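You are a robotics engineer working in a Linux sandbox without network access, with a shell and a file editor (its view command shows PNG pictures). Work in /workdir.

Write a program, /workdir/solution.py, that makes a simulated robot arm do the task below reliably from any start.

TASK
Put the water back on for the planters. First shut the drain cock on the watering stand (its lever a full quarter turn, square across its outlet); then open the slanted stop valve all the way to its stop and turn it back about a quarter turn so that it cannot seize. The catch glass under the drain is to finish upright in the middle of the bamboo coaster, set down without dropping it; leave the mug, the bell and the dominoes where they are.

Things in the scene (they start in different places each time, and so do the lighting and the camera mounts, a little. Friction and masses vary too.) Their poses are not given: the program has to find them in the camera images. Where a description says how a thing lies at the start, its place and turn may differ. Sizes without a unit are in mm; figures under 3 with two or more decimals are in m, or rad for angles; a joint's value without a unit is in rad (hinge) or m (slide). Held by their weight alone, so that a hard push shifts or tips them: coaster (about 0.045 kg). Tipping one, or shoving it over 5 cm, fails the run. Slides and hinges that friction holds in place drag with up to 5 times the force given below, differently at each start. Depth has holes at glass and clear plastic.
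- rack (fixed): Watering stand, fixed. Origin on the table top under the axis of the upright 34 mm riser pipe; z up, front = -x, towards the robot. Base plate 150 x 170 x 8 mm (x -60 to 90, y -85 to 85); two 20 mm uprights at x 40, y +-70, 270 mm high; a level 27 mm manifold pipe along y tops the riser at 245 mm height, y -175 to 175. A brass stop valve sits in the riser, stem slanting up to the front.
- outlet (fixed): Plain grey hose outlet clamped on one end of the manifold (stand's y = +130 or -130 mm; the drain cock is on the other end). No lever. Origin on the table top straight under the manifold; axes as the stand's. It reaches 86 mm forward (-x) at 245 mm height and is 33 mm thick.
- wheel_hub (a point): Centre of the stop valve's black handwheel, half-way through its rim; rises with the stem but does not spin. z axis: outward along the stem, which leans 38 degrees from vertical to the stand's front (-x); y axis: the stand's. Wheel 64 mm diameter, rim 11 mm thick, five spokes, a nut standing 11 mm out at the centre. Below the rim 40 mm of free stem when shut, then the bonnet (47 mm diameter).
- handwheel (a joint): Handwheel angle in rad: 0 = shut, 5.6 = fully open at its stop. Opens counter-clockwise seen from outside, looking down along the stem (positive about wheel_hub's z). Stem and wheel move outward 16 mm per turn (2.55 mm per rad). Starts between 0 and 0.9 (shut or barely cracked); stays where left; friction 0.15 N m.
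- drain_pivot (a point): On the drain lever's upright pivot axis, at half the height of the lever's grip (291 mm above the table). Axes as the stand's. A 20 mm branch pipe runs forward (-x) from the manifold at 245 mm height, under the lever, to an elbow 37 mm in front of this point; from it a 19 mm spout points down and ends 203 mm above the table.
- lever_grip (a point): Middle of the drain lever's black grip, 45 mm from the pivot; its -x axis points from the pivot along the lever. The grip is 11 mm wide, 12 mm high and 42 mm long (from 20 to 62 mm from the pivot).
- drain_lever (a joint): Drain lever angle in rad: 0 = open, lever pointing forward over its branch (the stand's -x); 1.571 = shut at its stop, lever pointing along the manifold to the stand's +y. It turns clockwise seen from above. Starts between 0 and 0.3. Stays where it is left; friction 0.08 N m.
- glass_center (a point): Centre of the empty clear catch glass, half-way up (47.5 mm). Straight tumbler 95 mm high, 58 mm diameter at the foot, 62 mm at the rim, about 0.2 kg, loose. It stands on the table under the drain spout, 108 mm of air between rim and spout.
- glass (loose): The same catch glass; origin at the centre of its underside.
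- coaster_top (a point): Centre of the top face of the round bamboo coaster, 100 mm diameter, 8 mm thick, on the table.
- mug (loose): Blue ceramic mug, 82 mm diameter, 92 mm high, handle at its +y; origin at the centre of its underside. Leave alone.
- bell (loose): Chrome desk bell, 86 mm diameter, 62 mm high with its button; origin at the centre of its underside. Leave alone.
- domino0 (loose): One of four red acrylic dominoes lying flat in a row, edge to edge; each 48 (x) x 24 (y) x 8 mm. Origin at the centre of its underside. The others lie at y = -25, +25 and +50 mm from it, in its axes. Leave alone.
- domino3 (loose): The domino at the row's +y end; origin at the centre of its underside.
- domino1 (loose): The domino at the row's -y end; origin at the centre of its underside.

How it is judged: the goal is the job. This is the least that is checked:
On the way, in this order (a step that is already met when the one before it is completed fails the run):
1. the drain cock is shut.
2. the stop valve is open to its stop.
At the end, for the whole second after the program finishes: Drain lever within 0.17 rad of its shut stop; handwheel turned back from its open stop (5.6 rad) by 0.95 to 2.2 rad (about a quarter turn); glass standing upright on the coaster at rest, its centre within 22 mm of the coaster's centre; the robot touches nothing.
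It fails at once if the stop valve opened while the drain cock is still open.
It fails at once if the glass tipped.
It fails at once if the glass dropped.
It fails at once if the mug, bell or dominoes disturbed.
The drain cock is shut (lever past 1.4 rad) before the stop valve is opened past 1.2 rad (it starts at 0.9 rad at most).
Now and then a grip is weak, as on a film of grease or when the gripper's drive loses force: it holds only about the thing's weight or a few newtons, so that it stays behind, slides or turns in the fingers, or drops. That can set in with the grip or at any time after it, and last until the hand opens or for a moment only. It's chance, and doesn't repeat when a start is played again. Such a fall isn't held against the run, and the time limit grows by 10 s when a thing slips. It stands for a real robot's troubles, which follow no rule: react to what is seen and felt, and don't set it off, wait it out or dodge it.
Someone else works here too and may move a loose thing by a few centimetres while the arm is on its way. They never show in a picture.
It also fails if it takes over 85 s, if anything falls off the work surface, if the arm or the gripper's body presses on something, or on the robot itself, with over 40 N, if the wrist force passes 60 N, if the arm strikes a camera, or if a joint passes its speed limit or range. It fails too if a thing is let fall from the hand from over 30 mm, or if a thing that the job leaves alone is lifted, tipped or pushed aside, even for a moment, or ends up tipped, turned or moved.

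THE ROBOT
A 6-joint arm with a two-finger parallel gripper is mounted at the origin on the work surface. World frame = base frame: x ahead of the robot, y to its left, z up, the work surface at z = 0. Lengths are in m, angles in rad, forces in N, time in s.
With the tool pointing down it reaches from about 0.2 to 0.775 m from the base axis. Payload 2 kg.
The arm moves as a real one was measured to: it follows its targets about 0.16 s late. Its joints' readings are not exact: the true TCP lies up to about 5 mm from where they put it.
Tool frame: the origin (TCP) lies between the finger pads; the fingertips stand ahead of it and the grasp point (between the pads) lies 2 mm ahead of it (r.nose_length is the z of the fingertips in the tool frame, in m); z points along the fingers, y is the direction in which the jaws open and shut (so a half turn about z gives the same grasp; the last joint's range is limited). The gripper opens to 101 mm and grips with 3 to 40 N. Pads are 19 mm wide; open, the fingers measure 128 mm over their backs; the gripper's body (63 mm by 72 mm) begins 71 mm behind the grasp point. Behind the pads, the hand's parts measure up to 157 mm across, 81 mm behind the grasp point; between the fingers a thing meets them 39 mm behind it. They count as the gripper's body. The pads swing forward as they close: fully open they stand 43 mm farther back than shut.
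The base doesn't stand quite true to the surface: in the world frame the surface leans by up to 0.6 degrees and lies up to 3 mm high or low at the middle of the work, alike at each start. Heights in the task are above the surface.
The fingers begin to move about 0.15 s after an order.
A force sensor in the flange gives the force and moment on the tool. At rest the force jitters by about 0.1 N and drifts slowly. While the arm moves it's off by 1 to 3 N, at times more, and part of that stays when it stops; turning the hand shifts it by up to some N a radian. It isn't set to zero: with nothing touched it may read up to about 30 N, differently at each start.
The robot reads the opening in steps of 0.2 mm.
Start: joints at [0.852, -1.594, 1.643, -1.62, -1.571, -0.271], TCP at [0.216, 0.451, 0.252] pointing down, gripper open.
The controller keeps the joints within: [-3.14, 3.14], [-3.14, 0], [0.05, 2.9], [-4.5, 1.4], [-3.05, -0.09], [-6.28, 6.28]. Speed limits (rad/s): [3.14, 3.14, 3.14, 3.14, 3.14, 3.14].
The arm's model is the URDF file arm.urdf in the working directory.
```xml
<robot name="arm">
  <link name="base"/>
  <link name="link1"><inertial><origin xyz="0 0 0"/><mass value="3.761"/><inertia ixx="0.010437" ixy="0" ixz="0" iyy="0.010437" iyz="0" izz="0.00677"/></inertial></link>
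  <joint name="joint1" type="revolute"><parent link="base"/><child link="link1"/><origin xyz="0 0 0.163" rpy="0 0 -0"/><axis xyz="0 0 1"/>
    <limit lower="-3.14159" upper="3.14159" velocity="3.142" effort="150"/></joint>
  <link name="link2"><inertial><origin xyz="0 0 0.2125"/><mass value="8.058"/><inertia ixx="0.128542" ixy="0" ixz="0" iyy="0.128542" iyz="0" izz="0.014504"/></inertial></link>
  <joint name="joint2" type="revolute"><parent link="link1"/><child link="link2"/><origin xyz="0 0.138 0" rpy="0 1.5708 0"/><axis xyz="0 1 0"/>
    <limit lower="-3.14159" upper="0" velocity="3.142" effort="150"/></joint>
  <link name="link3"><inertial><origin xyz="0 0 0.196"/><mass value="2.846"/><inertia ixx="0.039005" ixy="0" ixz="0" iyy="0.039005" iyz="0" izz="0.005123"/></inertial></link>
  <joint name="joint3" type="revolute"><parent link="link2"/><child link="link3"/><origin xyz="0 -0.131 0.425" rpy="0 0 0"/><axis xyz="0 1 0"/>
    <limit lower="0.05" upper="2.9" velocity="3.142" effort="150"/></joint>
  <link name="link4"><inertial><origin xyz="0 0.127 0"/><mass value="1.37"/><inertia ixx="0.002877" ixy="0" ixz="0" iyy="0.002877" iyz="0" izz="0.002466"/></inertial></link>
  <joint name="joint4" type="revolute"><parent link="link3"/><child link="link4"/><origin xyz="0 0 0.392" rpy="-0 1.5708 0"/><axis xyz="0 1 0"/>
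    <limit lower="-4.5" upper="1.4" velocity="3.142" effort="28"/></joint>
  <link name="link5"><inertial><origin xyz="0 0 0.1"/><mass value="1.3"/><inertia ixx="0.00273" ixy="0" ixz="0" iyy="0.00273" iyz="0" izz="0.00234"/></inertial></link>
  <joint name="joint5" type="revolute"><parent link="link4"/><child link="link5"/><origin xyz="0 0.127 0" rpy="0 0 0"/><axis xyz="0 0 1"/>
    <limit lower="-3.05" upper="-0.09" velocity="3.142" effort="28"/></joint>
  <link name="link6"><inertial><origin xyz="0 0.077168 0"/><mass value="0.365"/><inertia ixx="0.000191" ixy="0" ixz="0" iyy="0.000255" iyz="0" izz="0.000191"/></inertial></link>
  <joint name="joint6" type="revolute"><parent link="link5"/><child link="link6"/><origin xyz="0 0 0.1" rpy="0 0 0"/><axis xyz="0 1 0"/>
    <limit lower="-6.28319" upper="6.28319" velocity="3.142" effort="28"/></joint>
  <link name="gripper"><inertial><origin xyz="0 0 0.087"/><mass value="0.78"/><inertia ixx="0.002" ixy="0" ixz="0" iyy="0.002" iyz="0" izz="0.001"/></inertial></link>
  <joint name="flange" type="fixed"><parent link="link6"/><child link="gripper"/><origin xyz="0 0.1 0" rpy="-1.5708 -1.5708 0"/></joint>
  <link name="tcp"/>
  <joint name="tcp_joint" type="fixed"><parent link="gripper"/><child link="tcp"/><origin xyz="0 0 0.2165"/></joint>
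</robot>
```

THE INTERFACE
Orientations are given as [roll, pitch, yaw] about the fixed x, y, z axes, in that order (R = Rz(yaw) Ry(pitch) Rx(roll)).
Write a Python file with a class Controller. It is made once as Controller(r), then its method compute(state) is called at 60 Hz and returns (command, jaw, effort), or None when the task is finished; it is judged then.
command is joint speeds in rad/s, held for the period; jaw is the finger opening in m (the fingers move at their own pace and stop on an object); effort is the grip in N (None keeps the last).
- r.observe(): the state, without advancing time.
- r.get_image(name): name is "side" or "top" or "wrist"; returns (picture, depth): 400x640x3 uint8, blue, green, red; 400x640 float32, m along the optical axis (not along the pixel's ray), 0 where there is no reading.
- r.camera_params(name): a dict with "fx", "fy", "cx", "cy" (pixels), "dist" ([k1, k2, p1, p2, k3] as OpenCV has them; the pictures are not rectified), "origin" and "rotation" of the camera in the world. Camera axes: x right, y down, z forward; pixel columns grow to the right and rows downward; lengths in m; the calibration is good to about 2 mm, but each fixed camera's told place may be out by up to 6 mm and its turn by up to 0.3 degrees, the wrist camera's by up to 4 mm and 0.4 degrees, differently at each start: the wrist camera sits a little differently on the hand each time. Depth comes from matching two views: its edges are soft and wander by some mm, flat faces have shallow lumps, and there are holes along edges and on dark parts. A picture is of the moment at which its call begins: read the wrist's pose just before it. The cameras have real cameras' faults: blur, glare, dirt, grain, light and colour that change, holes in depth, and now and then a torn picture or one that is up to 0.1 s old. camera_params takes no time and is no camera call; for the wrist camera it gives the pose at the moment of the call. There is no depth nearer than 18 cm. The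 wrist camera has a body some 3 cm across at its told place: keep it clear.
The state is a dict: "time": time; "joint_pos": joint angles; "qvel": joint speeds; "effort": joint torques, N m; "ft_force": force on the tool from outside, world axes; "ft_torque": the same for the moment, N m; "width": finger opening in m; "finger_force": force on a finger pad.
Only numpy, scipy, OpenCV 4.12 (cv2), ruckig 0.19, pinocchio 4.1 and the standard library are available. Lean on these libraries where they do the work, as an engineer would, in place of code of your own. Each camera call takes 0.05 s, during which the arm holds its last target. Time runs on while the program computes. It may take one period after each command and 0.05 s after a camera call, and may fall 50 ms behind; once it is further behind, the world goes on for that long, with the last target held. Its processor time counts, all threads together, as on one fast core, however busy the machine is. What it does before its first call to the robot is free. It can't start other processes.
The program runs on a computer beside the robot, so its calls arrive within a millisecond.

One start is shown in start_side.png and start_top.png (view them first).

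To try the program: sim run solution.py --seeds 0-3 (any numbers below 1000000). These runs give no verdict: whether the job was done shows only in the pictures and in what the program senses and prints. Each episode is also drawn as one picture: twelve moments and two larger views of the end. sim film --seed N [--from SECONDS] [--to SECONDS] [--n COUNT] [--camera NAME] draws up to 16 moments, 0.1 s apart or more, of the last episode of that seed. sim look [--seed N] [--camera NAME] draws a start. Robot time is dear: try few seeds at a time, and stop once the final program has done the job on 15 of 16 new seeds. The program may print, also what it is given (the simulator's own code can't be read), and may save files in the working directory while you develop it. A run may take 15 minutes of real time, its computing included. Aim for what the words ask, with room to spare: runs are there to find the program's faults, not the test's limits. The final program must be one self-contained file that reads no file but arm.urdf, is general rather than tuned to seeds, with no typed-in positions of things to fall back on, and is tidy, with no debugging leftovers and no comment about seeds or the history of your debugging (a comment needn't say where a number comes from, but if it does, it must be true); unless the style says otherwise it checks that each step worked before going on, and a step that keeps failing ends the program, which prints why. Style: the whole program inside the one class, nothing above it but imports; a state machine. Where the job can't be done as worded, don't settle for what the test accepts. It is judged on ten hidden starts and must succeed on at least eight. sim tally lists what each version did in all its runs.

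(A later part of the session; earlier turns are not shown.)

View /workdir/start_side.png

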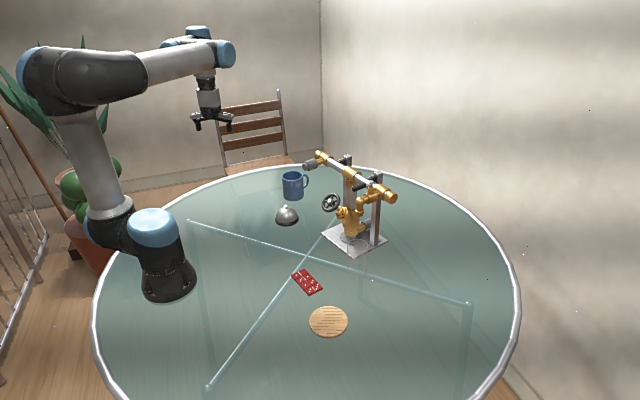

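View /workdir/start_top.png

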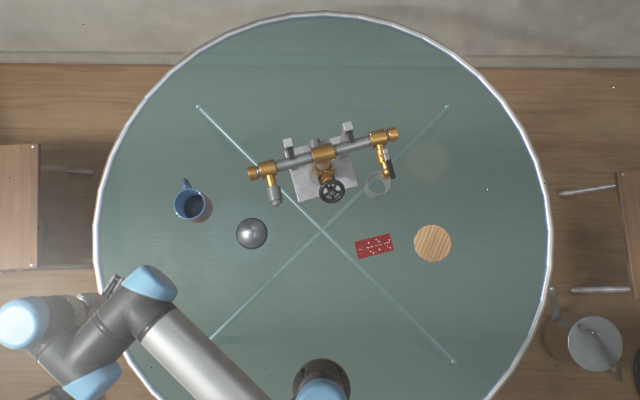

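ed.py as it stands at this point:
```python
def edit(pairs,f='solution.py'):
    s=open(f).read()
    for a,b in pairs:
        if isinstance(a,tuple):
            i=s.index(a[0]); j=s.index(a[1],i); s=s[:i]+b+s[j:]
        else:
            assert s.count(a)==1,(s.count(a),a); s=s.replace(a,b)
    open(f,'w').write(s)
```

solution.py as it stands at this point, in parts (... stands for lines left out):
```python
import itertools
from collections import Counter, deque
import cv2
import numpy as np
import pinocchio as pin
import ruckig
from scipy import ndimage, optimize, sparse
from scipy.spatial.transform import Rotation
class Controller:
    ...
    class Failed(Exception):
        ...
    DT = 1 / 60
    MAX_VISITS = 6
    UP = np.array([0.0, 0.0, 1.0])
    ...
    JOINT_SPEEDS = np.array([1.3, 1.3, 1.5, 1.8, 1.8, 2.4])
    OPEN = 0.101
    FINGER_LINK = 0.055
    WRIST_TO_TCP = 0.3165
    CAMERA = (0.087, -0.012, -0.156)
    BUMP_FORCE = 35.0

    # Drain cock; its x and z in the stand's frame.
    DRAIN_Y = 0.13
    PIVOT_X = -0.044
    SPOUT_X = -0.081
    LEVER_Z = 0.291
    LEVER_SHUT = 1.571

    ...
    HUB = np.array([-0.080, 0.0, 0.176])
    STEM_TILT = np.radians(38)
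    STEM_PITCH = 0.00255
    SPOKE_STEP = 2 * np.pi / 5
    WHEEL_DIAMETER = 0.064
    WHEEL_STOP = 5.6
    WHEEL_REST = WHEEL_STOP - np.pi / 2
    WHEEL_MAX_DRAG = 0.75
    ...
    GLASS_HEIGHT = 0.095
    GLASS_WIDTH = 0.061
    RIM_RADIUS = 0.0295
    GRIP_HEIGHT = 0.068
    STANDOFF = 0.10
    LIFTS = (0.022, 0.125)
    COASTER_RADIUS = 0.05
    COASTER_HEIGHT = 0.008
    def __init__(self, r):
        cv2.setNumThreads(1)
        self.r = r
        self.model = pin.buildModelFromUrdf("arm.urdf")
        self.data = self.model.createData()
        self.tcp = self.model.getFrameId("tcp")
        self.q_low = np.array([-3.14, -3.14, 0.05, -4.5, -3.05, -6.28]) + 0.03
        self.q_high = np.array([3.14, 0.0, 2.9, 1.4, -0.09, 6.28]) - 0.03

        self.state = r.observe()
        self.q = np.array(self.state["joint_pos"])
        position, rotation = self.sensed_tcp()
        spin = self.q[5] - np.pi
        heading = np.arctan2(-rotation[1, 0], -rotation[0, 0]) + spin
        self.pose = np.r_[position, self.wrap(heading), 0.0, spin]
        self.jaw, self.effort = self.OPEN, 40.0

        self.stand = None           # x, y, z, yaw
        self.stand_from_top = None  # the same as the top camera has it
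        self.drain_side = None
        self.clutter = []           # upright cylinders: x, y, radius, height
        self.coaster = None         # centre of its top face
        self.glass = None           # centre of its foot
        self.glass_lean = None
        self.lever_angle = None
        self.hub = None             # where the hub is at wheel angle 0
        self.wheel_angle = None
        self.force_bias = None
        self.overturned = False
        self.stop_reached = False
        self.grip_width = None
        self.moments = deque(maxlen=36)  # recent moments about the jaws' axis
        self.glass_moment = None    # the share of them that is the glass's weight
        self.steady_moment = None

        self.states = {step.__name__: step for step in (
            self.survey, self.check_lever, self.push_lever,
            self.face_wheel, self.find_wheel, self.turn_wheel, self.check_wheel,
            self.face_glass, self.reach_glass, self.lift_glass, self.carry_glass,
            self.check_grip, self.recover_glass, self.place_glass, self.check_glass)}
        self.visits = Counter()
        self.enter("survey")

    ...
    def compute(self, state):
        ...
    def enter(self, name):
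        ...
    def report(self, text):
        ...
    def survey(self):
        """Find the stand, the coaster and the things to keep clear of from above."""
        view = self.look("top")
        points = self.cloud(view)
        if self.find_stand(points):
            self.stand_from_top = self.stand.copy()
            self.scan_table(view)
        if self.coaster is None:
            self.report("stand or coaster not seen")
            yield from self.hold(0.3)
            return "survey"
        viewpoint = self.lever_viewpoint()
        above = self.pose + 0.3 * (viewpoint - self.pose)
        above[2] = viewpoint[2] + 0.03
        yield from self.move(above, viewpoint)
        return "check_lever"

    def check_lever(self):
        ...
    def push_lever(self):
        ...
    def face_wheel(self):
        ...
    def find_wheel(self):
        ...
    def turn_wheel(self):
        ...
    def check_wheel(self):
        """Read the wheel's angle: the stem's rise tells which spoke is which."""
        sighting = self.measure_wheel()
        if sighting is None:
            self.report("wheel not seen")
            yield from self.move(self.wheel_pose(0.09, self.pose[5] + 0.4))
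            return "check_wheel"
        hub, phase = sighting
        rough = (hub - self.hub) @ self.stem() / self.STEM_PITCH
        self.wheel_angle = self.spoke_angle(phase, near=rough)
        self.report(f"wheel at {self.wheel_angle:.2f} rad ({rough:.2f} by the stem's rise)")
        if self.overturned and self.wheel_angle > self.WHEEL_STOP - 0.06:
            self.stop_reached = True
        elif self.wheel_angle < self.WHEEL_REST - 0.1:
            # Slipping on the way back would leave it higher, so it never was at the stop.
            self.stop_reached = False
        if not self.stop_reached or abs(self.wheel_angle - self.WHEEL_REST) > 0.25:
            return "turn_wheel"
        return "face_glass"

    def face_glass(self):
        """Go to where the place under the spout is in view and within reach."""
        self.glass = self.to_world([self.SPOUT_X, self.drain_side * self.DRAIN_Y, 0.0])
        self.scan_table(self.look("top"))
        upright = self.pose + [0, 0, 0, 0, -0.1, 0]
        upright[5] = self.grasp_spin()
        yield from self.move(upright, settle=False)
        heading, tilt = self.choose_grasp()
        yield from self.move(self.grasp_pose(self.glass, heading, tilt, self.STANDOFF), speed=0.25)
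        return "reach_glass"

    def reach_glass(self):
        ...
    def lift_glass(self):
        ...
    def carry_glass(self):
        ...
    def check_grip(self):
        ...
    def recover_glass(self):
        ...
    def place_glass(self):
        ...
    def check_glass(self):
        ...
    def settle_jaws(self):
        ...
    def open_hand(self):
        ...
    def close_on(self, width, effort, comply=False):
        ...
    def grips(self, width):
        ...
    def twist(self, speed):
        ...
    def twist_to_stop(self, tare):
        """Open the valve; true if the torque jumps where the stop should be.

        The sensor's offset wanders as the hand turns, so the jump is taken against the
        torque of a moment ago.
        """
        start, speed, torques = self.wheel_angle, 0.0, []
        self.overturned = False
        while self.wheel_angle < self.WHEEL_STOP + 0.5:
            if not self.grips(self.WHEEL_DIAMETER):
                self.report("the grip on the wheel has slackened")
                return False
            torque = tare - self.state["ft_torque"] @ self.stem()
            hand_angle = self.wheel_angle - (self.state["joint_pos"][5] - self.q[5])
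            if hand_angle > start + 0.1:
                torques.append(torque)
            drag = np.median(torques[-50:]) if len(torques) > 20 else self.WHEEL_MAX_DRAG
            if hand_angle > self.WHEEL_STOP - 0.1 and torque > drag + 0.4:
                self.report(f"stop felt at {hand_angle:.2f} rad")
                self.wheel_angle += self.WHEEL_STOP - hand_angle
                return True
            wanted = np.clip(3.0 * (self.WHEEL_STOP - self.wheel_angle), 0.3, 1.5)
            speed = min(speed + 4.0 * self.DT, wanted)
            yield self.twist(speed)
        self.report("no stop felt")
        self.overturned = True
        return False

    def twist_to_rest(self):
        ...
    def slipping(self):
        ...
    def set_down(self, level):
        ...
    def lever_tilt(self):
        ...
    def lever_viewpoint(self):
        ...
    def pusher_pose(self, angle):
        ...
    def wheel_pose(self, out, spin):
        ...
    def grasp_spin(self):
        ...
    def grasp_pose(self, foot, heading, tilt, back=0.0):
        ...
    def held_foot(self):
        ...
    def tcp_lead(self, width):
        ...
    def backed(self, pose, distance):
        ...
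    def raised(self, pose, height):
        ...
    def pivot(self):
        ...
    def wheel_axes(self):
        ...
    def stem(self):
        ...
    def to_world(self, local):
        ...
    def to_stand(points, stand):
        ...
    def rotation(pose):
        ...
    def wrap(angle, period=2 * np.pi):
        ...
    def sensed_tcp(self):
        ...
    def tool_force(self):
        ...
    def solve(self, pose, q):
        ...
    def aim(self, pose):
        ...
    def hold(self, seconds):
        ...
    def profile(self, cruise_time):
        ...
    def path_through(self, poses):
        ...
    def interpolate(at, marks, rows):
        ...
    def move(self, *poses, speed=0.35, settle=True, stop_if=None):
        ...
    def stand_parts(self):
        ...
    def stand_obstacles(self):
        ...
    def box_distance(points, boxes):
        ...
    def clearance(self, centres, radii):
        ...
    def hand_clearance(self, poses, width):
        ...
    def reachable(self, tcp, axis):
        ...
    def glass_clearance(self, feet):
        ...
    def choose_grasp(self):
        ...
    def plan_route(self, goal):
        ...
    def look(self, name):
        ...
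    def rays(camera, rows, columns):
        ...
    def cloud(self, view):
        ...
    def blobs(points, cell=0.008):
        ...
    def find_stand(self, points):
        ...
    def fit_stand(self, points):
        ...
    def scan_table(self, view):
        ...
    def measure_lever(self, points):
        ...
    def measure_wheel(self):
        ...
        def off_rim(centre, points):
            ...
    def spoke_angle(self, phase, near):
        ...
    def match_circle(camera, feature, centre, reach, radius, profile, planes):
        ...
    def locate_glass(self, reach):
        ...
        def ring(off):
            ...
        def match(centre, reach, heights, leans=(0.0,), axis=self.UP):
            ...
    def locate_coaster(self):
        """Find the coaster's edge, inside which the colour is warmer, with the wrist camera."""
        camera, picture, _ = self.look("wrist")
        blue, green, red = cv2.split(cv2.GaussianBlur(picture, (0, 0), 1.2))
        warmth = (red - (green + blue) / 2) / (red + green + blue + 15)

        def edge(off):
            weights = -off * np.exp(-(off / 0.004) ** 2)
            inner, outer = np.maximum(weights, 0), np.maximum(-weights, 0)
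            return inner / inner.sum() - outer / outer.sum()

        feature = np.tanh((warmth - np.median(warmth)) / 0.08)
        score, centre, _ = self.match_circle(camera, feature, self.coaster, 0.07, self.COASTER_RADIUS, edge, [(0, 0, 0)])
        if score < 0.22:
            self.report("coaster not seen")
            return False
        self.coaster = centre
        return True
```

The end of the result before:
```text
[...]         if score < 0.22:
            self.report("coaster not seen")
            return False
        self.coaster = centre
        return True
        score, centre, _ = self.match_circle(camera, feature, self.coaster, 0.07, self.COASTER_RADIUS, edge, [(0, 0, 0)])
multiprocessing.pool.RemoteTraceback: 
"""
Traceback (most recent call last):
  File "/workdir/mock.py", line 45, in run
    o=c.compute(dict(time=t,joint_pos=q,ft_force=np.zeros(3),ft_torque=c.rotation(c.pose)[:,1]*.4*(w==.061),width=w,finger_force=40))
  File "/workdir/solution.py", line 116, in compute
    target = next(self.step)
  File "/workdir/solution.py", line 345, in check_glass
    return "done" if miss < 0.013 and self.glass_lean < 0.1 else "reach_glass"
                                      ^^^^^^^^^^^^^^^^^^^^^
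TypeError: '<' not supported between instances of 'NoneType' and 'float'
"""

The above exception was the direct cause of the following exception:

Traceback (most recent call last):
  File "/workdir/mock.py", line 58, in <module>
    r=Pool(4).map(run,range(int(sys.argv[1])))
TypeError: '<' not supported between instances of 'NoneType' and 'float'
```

```bash
cd /workdir; python3 - <<'E'
from ed import edit
edit([
('''        upright = self.pose + [0, 0, 0, 0, -0.1, 0]
        upright[5] = self.grasp_spin()
        yield from self.move(upright, settle=False)
''','''        camera_below = np.r_[self.pose[:4], self.STEM_TILT - 0.1, self.grasp_spin()]
        yield from self.move(camera_below, settle=False)
'''),
("self.WHEEL_STOP - 0.06:","self.WHEEL_STOP - 0.04:"),
("        score, centre, _ = self.match_circle(camera, feature, self.coaster, 0.07, self.COASTER_RADIUS, edge, [(0, 0, 0)])",
 "        level = [(0.0, 0.0, 0.0)]\n        score, centre, _ = self.match_circle(camera, feature, self.coaster, 0.07, self.COASTER_RADIUS, edge, level)"),
("        self.moments = deque(maxlen=36)  # recent moments about the jaws' axis\n        self.glass_moment = None    # the share of them that is the glass's weight\n        self.steady_moment = None\n",
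 "        self.moments = deque(maxlen=36)  # recent wrist moments about the jaws' axis\n        self.glass_moment = None         # the glass's share of that moment\n        self.steady_moment = None        # that moment just before a jolt\n"),
("self.overturned = False\n        self.stop_reached","self.overturned = False     # the hand turned past the stop without feeling it\n        self.stop_reached"),
("    # Drain cock; its x and z in the stand's frame.","    # Drain cock, in the stand's frame."),
("""Find the stand, the coaster and the things to keep clear of from above.""","""With the top camera, find the stand, the coaster and the things to keep clear of."""),
])
E
sed -i 's/        if not s.visits\[.lift_glass.\]: s.glass=s.G/&\n        s.glass_lean=0/' mock.py; python3 mock.py 100; sed -n 322,470p solution.py; sim run solution.py --seeds 100-107
```

```text
8 done t=36 stand=[0.57 0.09 0.   0.62] side=-1 gap=('place_glass', (0.001)) self=((0.044), 'place_glass') v=2.4 hi=0.02 
32 done t=41 stand=[ 0.59 -0.06  0.    0.13] side=-1 gap=('place_glass', (0.022)) self=((0.047), 'carry_glass') v=2.4 hi=0.13 
2 100
            return "recover_glass"
        self.report("the glass is still held")
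        self.grip_width = self.state["width"]
        yield from self.move(higher, speed=0.06)
        return "carry_glass"

    def recover_glass(self):
        """Stand the glass where it is, let go and back off for a new grip."""
        self.report("letting go for a new grip")
        yield from self.set_down(self.glass[2])
        return "reach_glass"

    def place_glass(self):
        yield from self.set_down(self.coaster[2])
        return "check_glass"

    def check_glass(self):
        if not (self.locate_coaster() and self.locate_glass(reach=0.06)):
            yield from self.move(self.raised(self.pose, 0.01))
            return "check_glass"
        miss = np.linalg.norm((self.glass - self.coaster)[:2])
        self.report(f"glass stands {miss * 1000:.0f} mm from the coaster's centre")
        return "done" if miss < 0.013 and self.glass_lean < 0.1 else "reach_glass"

    # ------------------------------------------------------------------ handling

    def settle_jaws(self):
        """Wait until the fingers stand where they were sent."""
        for _ in range(120):
            if abs(self.state["width"] - self.jaw) < 0.003:
                return
            yield self.q
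        raise self.Failed("the fingers are blocked")

    def open_hand(self):
        self.jaw = self.OPEN
        yield from self.settle_jaws()

    def close_on(self, width, effort, comply=False):
        """Close the fingers; true if they press firmly on something of this width."""
        self.jaw, self.effort = 0.0, effort
        widths = []
        while len(widths) < 30 or (np.ptp(widths[-15:]) > 0.0003 and len(widths) < 120):
            widths.append(self.state["width"])
            yield self.twist(0.0) if comply else self.q
        self.grip_width = self.state["width"]
        self.report(f"gripped {self.grip_width * 1000:.1f} mm with {self.state['finger_force']:.0f} N")
        return self.grips(width)

    def grips(self, width):
        return abs(self.state["width"] - width) < 0.008 and self.state["finger_force"] > self.effort / 2

    def twist(self, speed):
        """One period of screw motion on the stem, giving way to forces on the hand."""
        turning, fixed = self.force_bias
        force = self.state["ft_force"] - self.sensed_tcp()[1] @ turning - fixed
        size = np.linalg.norm(force)
        give = force * np.clip(size - 4.0, 0.0, 30.0) / max(size, 1.0) * 0.0002
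        if size > 45.0:
            raise self.Failed("the hand binds on the wheel")
        rate = np.r_[self.stem() * self.STEM_PITCH * speed + give, 0.0, 0.0, -speed]
        self.wheel_angle += speed * self.DT
        return self.aim(self.pose + rate * self.DT)

    def twist_to_stop(self, tare):
        """Open the valve; true if the torque jumps where the stop should be.

        The sensor's offset wanders as the hand turns, so the jump is taken against the
        torque of a moment ago.
        """
        start, speed, torques = self.wheel_angle, 0.0, []
        self.overturned = False
        while self.wheel_angle < self.WHEEL_STOP + 0.5:
            if not self.grips(self.WHEEL_DIAMETER):
                self.report("the grip on the wheel has slackened")
                return False
            torque = tare - self.state["ft_torque"] @ self.stem()
            hand_angle = self.wheel_angle - (self.state["joint_pos"][5] - self.q[5])
            if hand_angle > start + 0.1:
                torques.append(torque)
            drag = np.median(torques[-50:]) if len(torques) > 20 else self.WHEEL_MAX_DRAG
            if hand_angle > self.WHEEL_STOP - 0.1 and torque > drag + 0.4:
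                self.report(f"stop felt at {hand_angle:.2f} rad")
                self.wheel_angle += self.WHEEL_STOP - hand_angle
                return True
            wanted = np.clip(3.0 * (self.WHEEL_STOP - self.wheel_angle), 0.3, 1.5)
            speed = min(speed + 4.0 * self.DT, wanted)
            yield self.twist(speed)
        self.report("no stop felt")
        self.overturned = True
        return False

    def twist_to_rest(self):
        begin = self.wheel_angle
        travel = self.WHEEL_REST - begin
        for share in self.profile(abs(travel) / 1.3):
            yield self.twist((begin + share * travel - self.wheel_angle) / self.DT)
        for _ in range(12):
            yield self.twist(0.0)

    def slipping(self):
        """True if the grip slackens, the fingers close further or the load jumps."""
        moments = np.array(self.moments)
        self.steady_moment = moments[:24].mean()
        jump = abs(moments[-6:].mean() - self.steady_moment)
        return (not self.grips(self.GLASS_WIDTH) or self.state["width"] < self.grip_width - 0.0007
                or jump > max(0.55 * self.glass_moment, 0.16))

    def set_down(self, level):
        """Lower the glass until it is felt to stand, let go and back off."""
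        yield from self.hold(0.2)
        tare = self.state["ft_force"][2]
        while (gap := self.held_foot()[2] - level) > -0.01:
            if self.state["ft_force"][2] - tare > 5.0 or self.state["width"] < self.GLASS_WIDTH / 2:
                break
            speed = np.clip(2.0 * (gap - 0.025), 0.01, 0.06)
            yield self.aim(self.raised(self.pose, -speed * self.DT))
        self.report(f"set down with {self.state['ft_force'][2] - tare:.1f} N")
        yield self.aim(self.raised(self.pose, 0.7 * (self.sensed_tcp()[0][2] - self.pose[2])))
        self.glass = np.r_[self.held_foot()[:2], level]
        yield from self.open_hand()
        yield from self.move(self.backed(self.pose, self.STANDOFF), speed=0.2)

    # ------------------------------------------------------------------ poses

    def lever_tilt(self):
        """The hand works upright at the lever unless it has to lean to reach that far."""
        return np.clip(2.5 * (np.linalg.norm(self.to_world(self.pivot())[:2]) - 0.70), 0.0, 0.3)

    def lever_viewpoint(self):
        point = self.to_world([-0.06, self.drain_side * 0.08, 0.36])
        return np.r_[point, self.stand[3], self.lever_tilt(), 0.0]

    def pusher_pose(self, angle):
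        """Shut fingers whose side just touches the lever's grip at this lever angle."""
        along = np.array([-np.cos(angle), np.sin(angle), 0.0])
        ahead = np.array([np.sin(angle), np.cos(angle), 0.0])
        point = self.pivot() + 0.047 * along - 0.015 * ahead + 0.003 * self.UP
        return np.r_[self.to_world(point), self.stand[3], self.lever_tilt(), angle - np.pi / 2]

    def wheel_pose(self, out, spin):
        return np.r_[self.hub + out * self.stem(), self.stand[3], self.STEM_TILT, spin]

    def grasp_spin(self):
        """The nearest spin that keeps the camera below the hand, clear of the spout."""
        return 0.0 if self.pose[5] > -np.pi else -2 * np.pi

    def grasp_pose(self, foot, heading, tilt, back=0.0):
        pose = np.r_[foot + self.GRIP_HEIGHT * self.UP, heading, tilt, self.grasp_spin()]
seed 100: ran (39.93 s, 0.07 s of it while the program computed)
  peaks (forces smoothed over 0.04 s; joint_speed as a share of its limit): {'wrist_N': 34.83, 'joint_speed': 0.76}
  printed:
      2.5 s check_lever: lever at 0.15 rad
      8.1 s push_lever: sweep ended with 17 N
     10.0 s check_lever: lever at 1.58 rad
     14.6 s find_wheel: wheel at 0.29 rad
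     16.7 s turn_wheel: gripped 62.9 mm with 41 N
     21.1 s turn_wheel: stop felt at 5.60 rad
     24.5 s check_wheel: wheel at 4.03 rad (4.03 by the stem's rise)
     31.3 s lift_glass: gripped 61.7 mm with 25 N
     32.7 s lift_glass: carrying 2.6 N
     34.3 s carry_glass: coaster 5 mm from the glass
     36.6 s place_glass: set down with 5.6 N
     38.3 s check_glass: glass stands 1 mm from the coaster's centre
seed 101: ran (10.37 s)
  peaks (forces smoothed over 0.04 s; joint_speed as a share of its limit): {'wrist_N': 42.83, 'joint_speed': 0.76}
  printed:
      2.6 s check_lever: lever at 0.15 rad
      8.7 s push_lever: sweep ended with 17 N
      9.1 s push_lever: giving up: the hand ran into something
seed 102: ran (46.94 s, 0.19 s of it while the program computed)
  peaks (forces smoothed over 0.04 s; joint_speed as a share of its limit): {'wrist_N': 31.56, 'joint_speed': 0.76}; upsets: ['coaster was moved 26 mm at 37.3 s']
  printed:
      2.5 s check_lever: lever at 0.02 rad
      8.8 s push_lever: sweep ended with 17 N
     10.7 s check_lever: lever at 1.58 rad
     15.3 s find_wheel: wheel at 0.16 rad
     17.4 s turn_wheel: gripped 62.9 mm with 41 N
     22.0 s turn_wheel: stop felt at 5.61 rad
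     25.4 s check_wheel: wheel at 4.03 rad (4.08 by the stem's rise)
     32.6 s lift_glass: gripped 61.2 mm with 27 N
     33.9 s lift_glass: carrying 1.9 N
     39.9 s carry_glass: coaster 24 mm from the glass
     40.8 s carry_glass: coaster 3 mm from the glass
     43.6 s place_glass: set down with 6.0 N
     45.3 s check_glass: glass stands 7 mm from the coaster's centre
seed 103: stopped at 37.03 s: the arm or the gripper's body pressed on something with over 40 N (arm wrist1 on drain_c3) (37.03 s, 0.23 s of it while the program computed)
  peaks (forces smoothed over 0.04 s; joint_speed as a share of its limit): {'wrist_N': 24.12, 'joint_speed': 0.76}
  printed:
      3.3 s check_lever: lever at 0.05 rad
      9.1 s push_lever: sweep ended with 17 N
     11.0 s check_lever: lever at 1.58 rad
     15.8 s find_wheel: wheel at 0.90 rad
     17.9 s turn_wheel: gripped 62.9 mm with 41 N
     21.9 s turn_wheel: stop felt at 5.63 rad
     25.4 s check_wheel: wheel at 4.04 rad (4.03 by the stem's rise)
     32.6 s lift_glass: gripped 60.7 mm with 25 N
     33.9 s lift_glass: carrying 1.9 N
seed 104: ran (43.79 s, 0.26 s of it while the program computed)
  peaks (forces smoothed over 0.04 s; joint_speed as a share of its limit): {'wrist_N': 26.73, 'joint_speed': 0.76}
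  printed:
      3.0 s check_lever: lever at 0.08 rad
      8.8 s push_lever: sweep ended with 17 N
     10.8 s check_lever: lever at 1.56 rad
     15.2 s find_wheel: wheel at 0.35 rad
     17.2 s turn_wheel: gripped 62.6 mm with 41 N
     21.6 s turn_wheel: stop felt at 5.61 rad
     25.1 s check_wheel: wheel at 4.04 rad (4.01 by the stem's rise)
     32.3 s lift_glass: gripped 60.2 mm with 27 N
     33.6 s lift_glass: carrying 2.7 N
     38.4 s carry_glass: coaster 4 mm from the glass
     40.5 s place_glass: set down with 5.4 N
     42.2 s check_glass: glass stands 3 mm from the coaster's centre
seed 105: ran (44.1 s, 0.15 s of it while the program computed)
  peaks (forces smoothed over 0.04 s; joint_speed as a share of its limit): {'wrist_N': 27.07, 'joint_speed': 0.76}; upsets: ['coaster was moved 29 mm at 35.9 s']
  printed:
      2.7 s check_lever: lever at 0.17 rad
      8.7 s push_lever: sweep ended with 18 N
     10.6 s check_lever: lever at 1.57 rad
     15.1 s find_wheel: wheel at 0.15 rad
     17.1 s turn_wheel: gripped 62.6 mm with 41 N
     21.7 s turn_wheel: stop felt at 5.61 rad
     25.1 s check_wheel: wheel at 4.04 rad (4.04 by the stem's rise)
     32.4 s lift_glass: gripped 61.4 mm with 25 N
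     33.8 s lift_glass: carrying 2.5 N
     38.1 s carry_glass: coaster 29 mm from the glass
     39.1 s carry_glass: coaster 1 mm from the glass
     40.8 s place_glass: set down with 5.3 N
     42.5 s check_glass: glass stands 6 mm from the coaster's centre
seed 106: ran (46.66 s, 0.23 s of it while the program computed)
  peaks (forces smoothed over 0.04 s; joint_speed as a share of its limit): {'wrist_N': 27.09, 'joint_speed': 0.76}
  printed:
      3.1 s check_lever: lever at 0.21 rad
      9.0 s push_lever: sweep ended with 17 N
     10.9 s check_lever: lever at 1.57 rad
     15.5 s find_wheel: wheel at 0.61 rad
     17.5 s turn_wheel: gripped 62.6 mm with 41 N
     21.7 s turn_wheel: stop felt at 5.60 rad
     25.2 s check_wheel: wheel at 4.04 rad (4.02 by the stem's rise)
     32.3 s lift_glass: gripped 61.4 mm with 24 N
     33.7 s lift_glass: carrying 2.1 N
     41.4 s carry_glass: coaster 7 mm from the glass
     43.4 s place_glass: set down with 5.5 N
     45.1 s check_glass: glass stands 6 mm from the coaster's centre
seed 107: ran (42.16 s, 0.12 s of it while the program computed)
  peaks (forces smoothed over 0.04 s; joint_speed as a share of its limit): {'wrist_N': 23.63, 'joint_speed': 0.76}
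  printed:
      2.9 s check_lever: lever at 0.07 rad
      8.8 s push_lever: sweep ended with 18 N
     10.7 s check_lever: lever at 1.58 rad
     15.3 s find_wheel: wheel at 0.17 rad
     17.4 s turn_wheel: gripped 62.9 mm with 41 N
     21.9 s turn_wheel: stop felt at 5.62 rad
     25.4 s check_wheel: wheel at 4.04 rad (4.06 by the stem's rise)
     32.1 s lift_glass: gripped 61.4 mm with 25 N
     33.4 s lift_glass: carrying 2.3 N
     36.2 s carry_glass: coaster 4 mm from the glass
     38.8 s place_glass: set down with 5.3 N
     40.6 s check_glass: glass stands 5 mm from the coaster's centre
seed 100 drawn, picture: /workdir/pics/film_35_100.png
seed 101 drawn, picture: /workdir/pics/film_35_101.png
seed 102 drawn, picture: /workdir/pics/film_35_102.png
seed 103 drawn, picture: /workdir/pics/film_35_103.png
seed 104 drawn, picture: /workdir/pics/film_35_104.png
seed 105 drawn, picture: /workdir/pics/film_35_105.png
seed 106 drawn, picture: /workdir/pics/film_35_106.png
seed 107 drawn, picture: /workdir/pics/film_35_107.png
8 run
```

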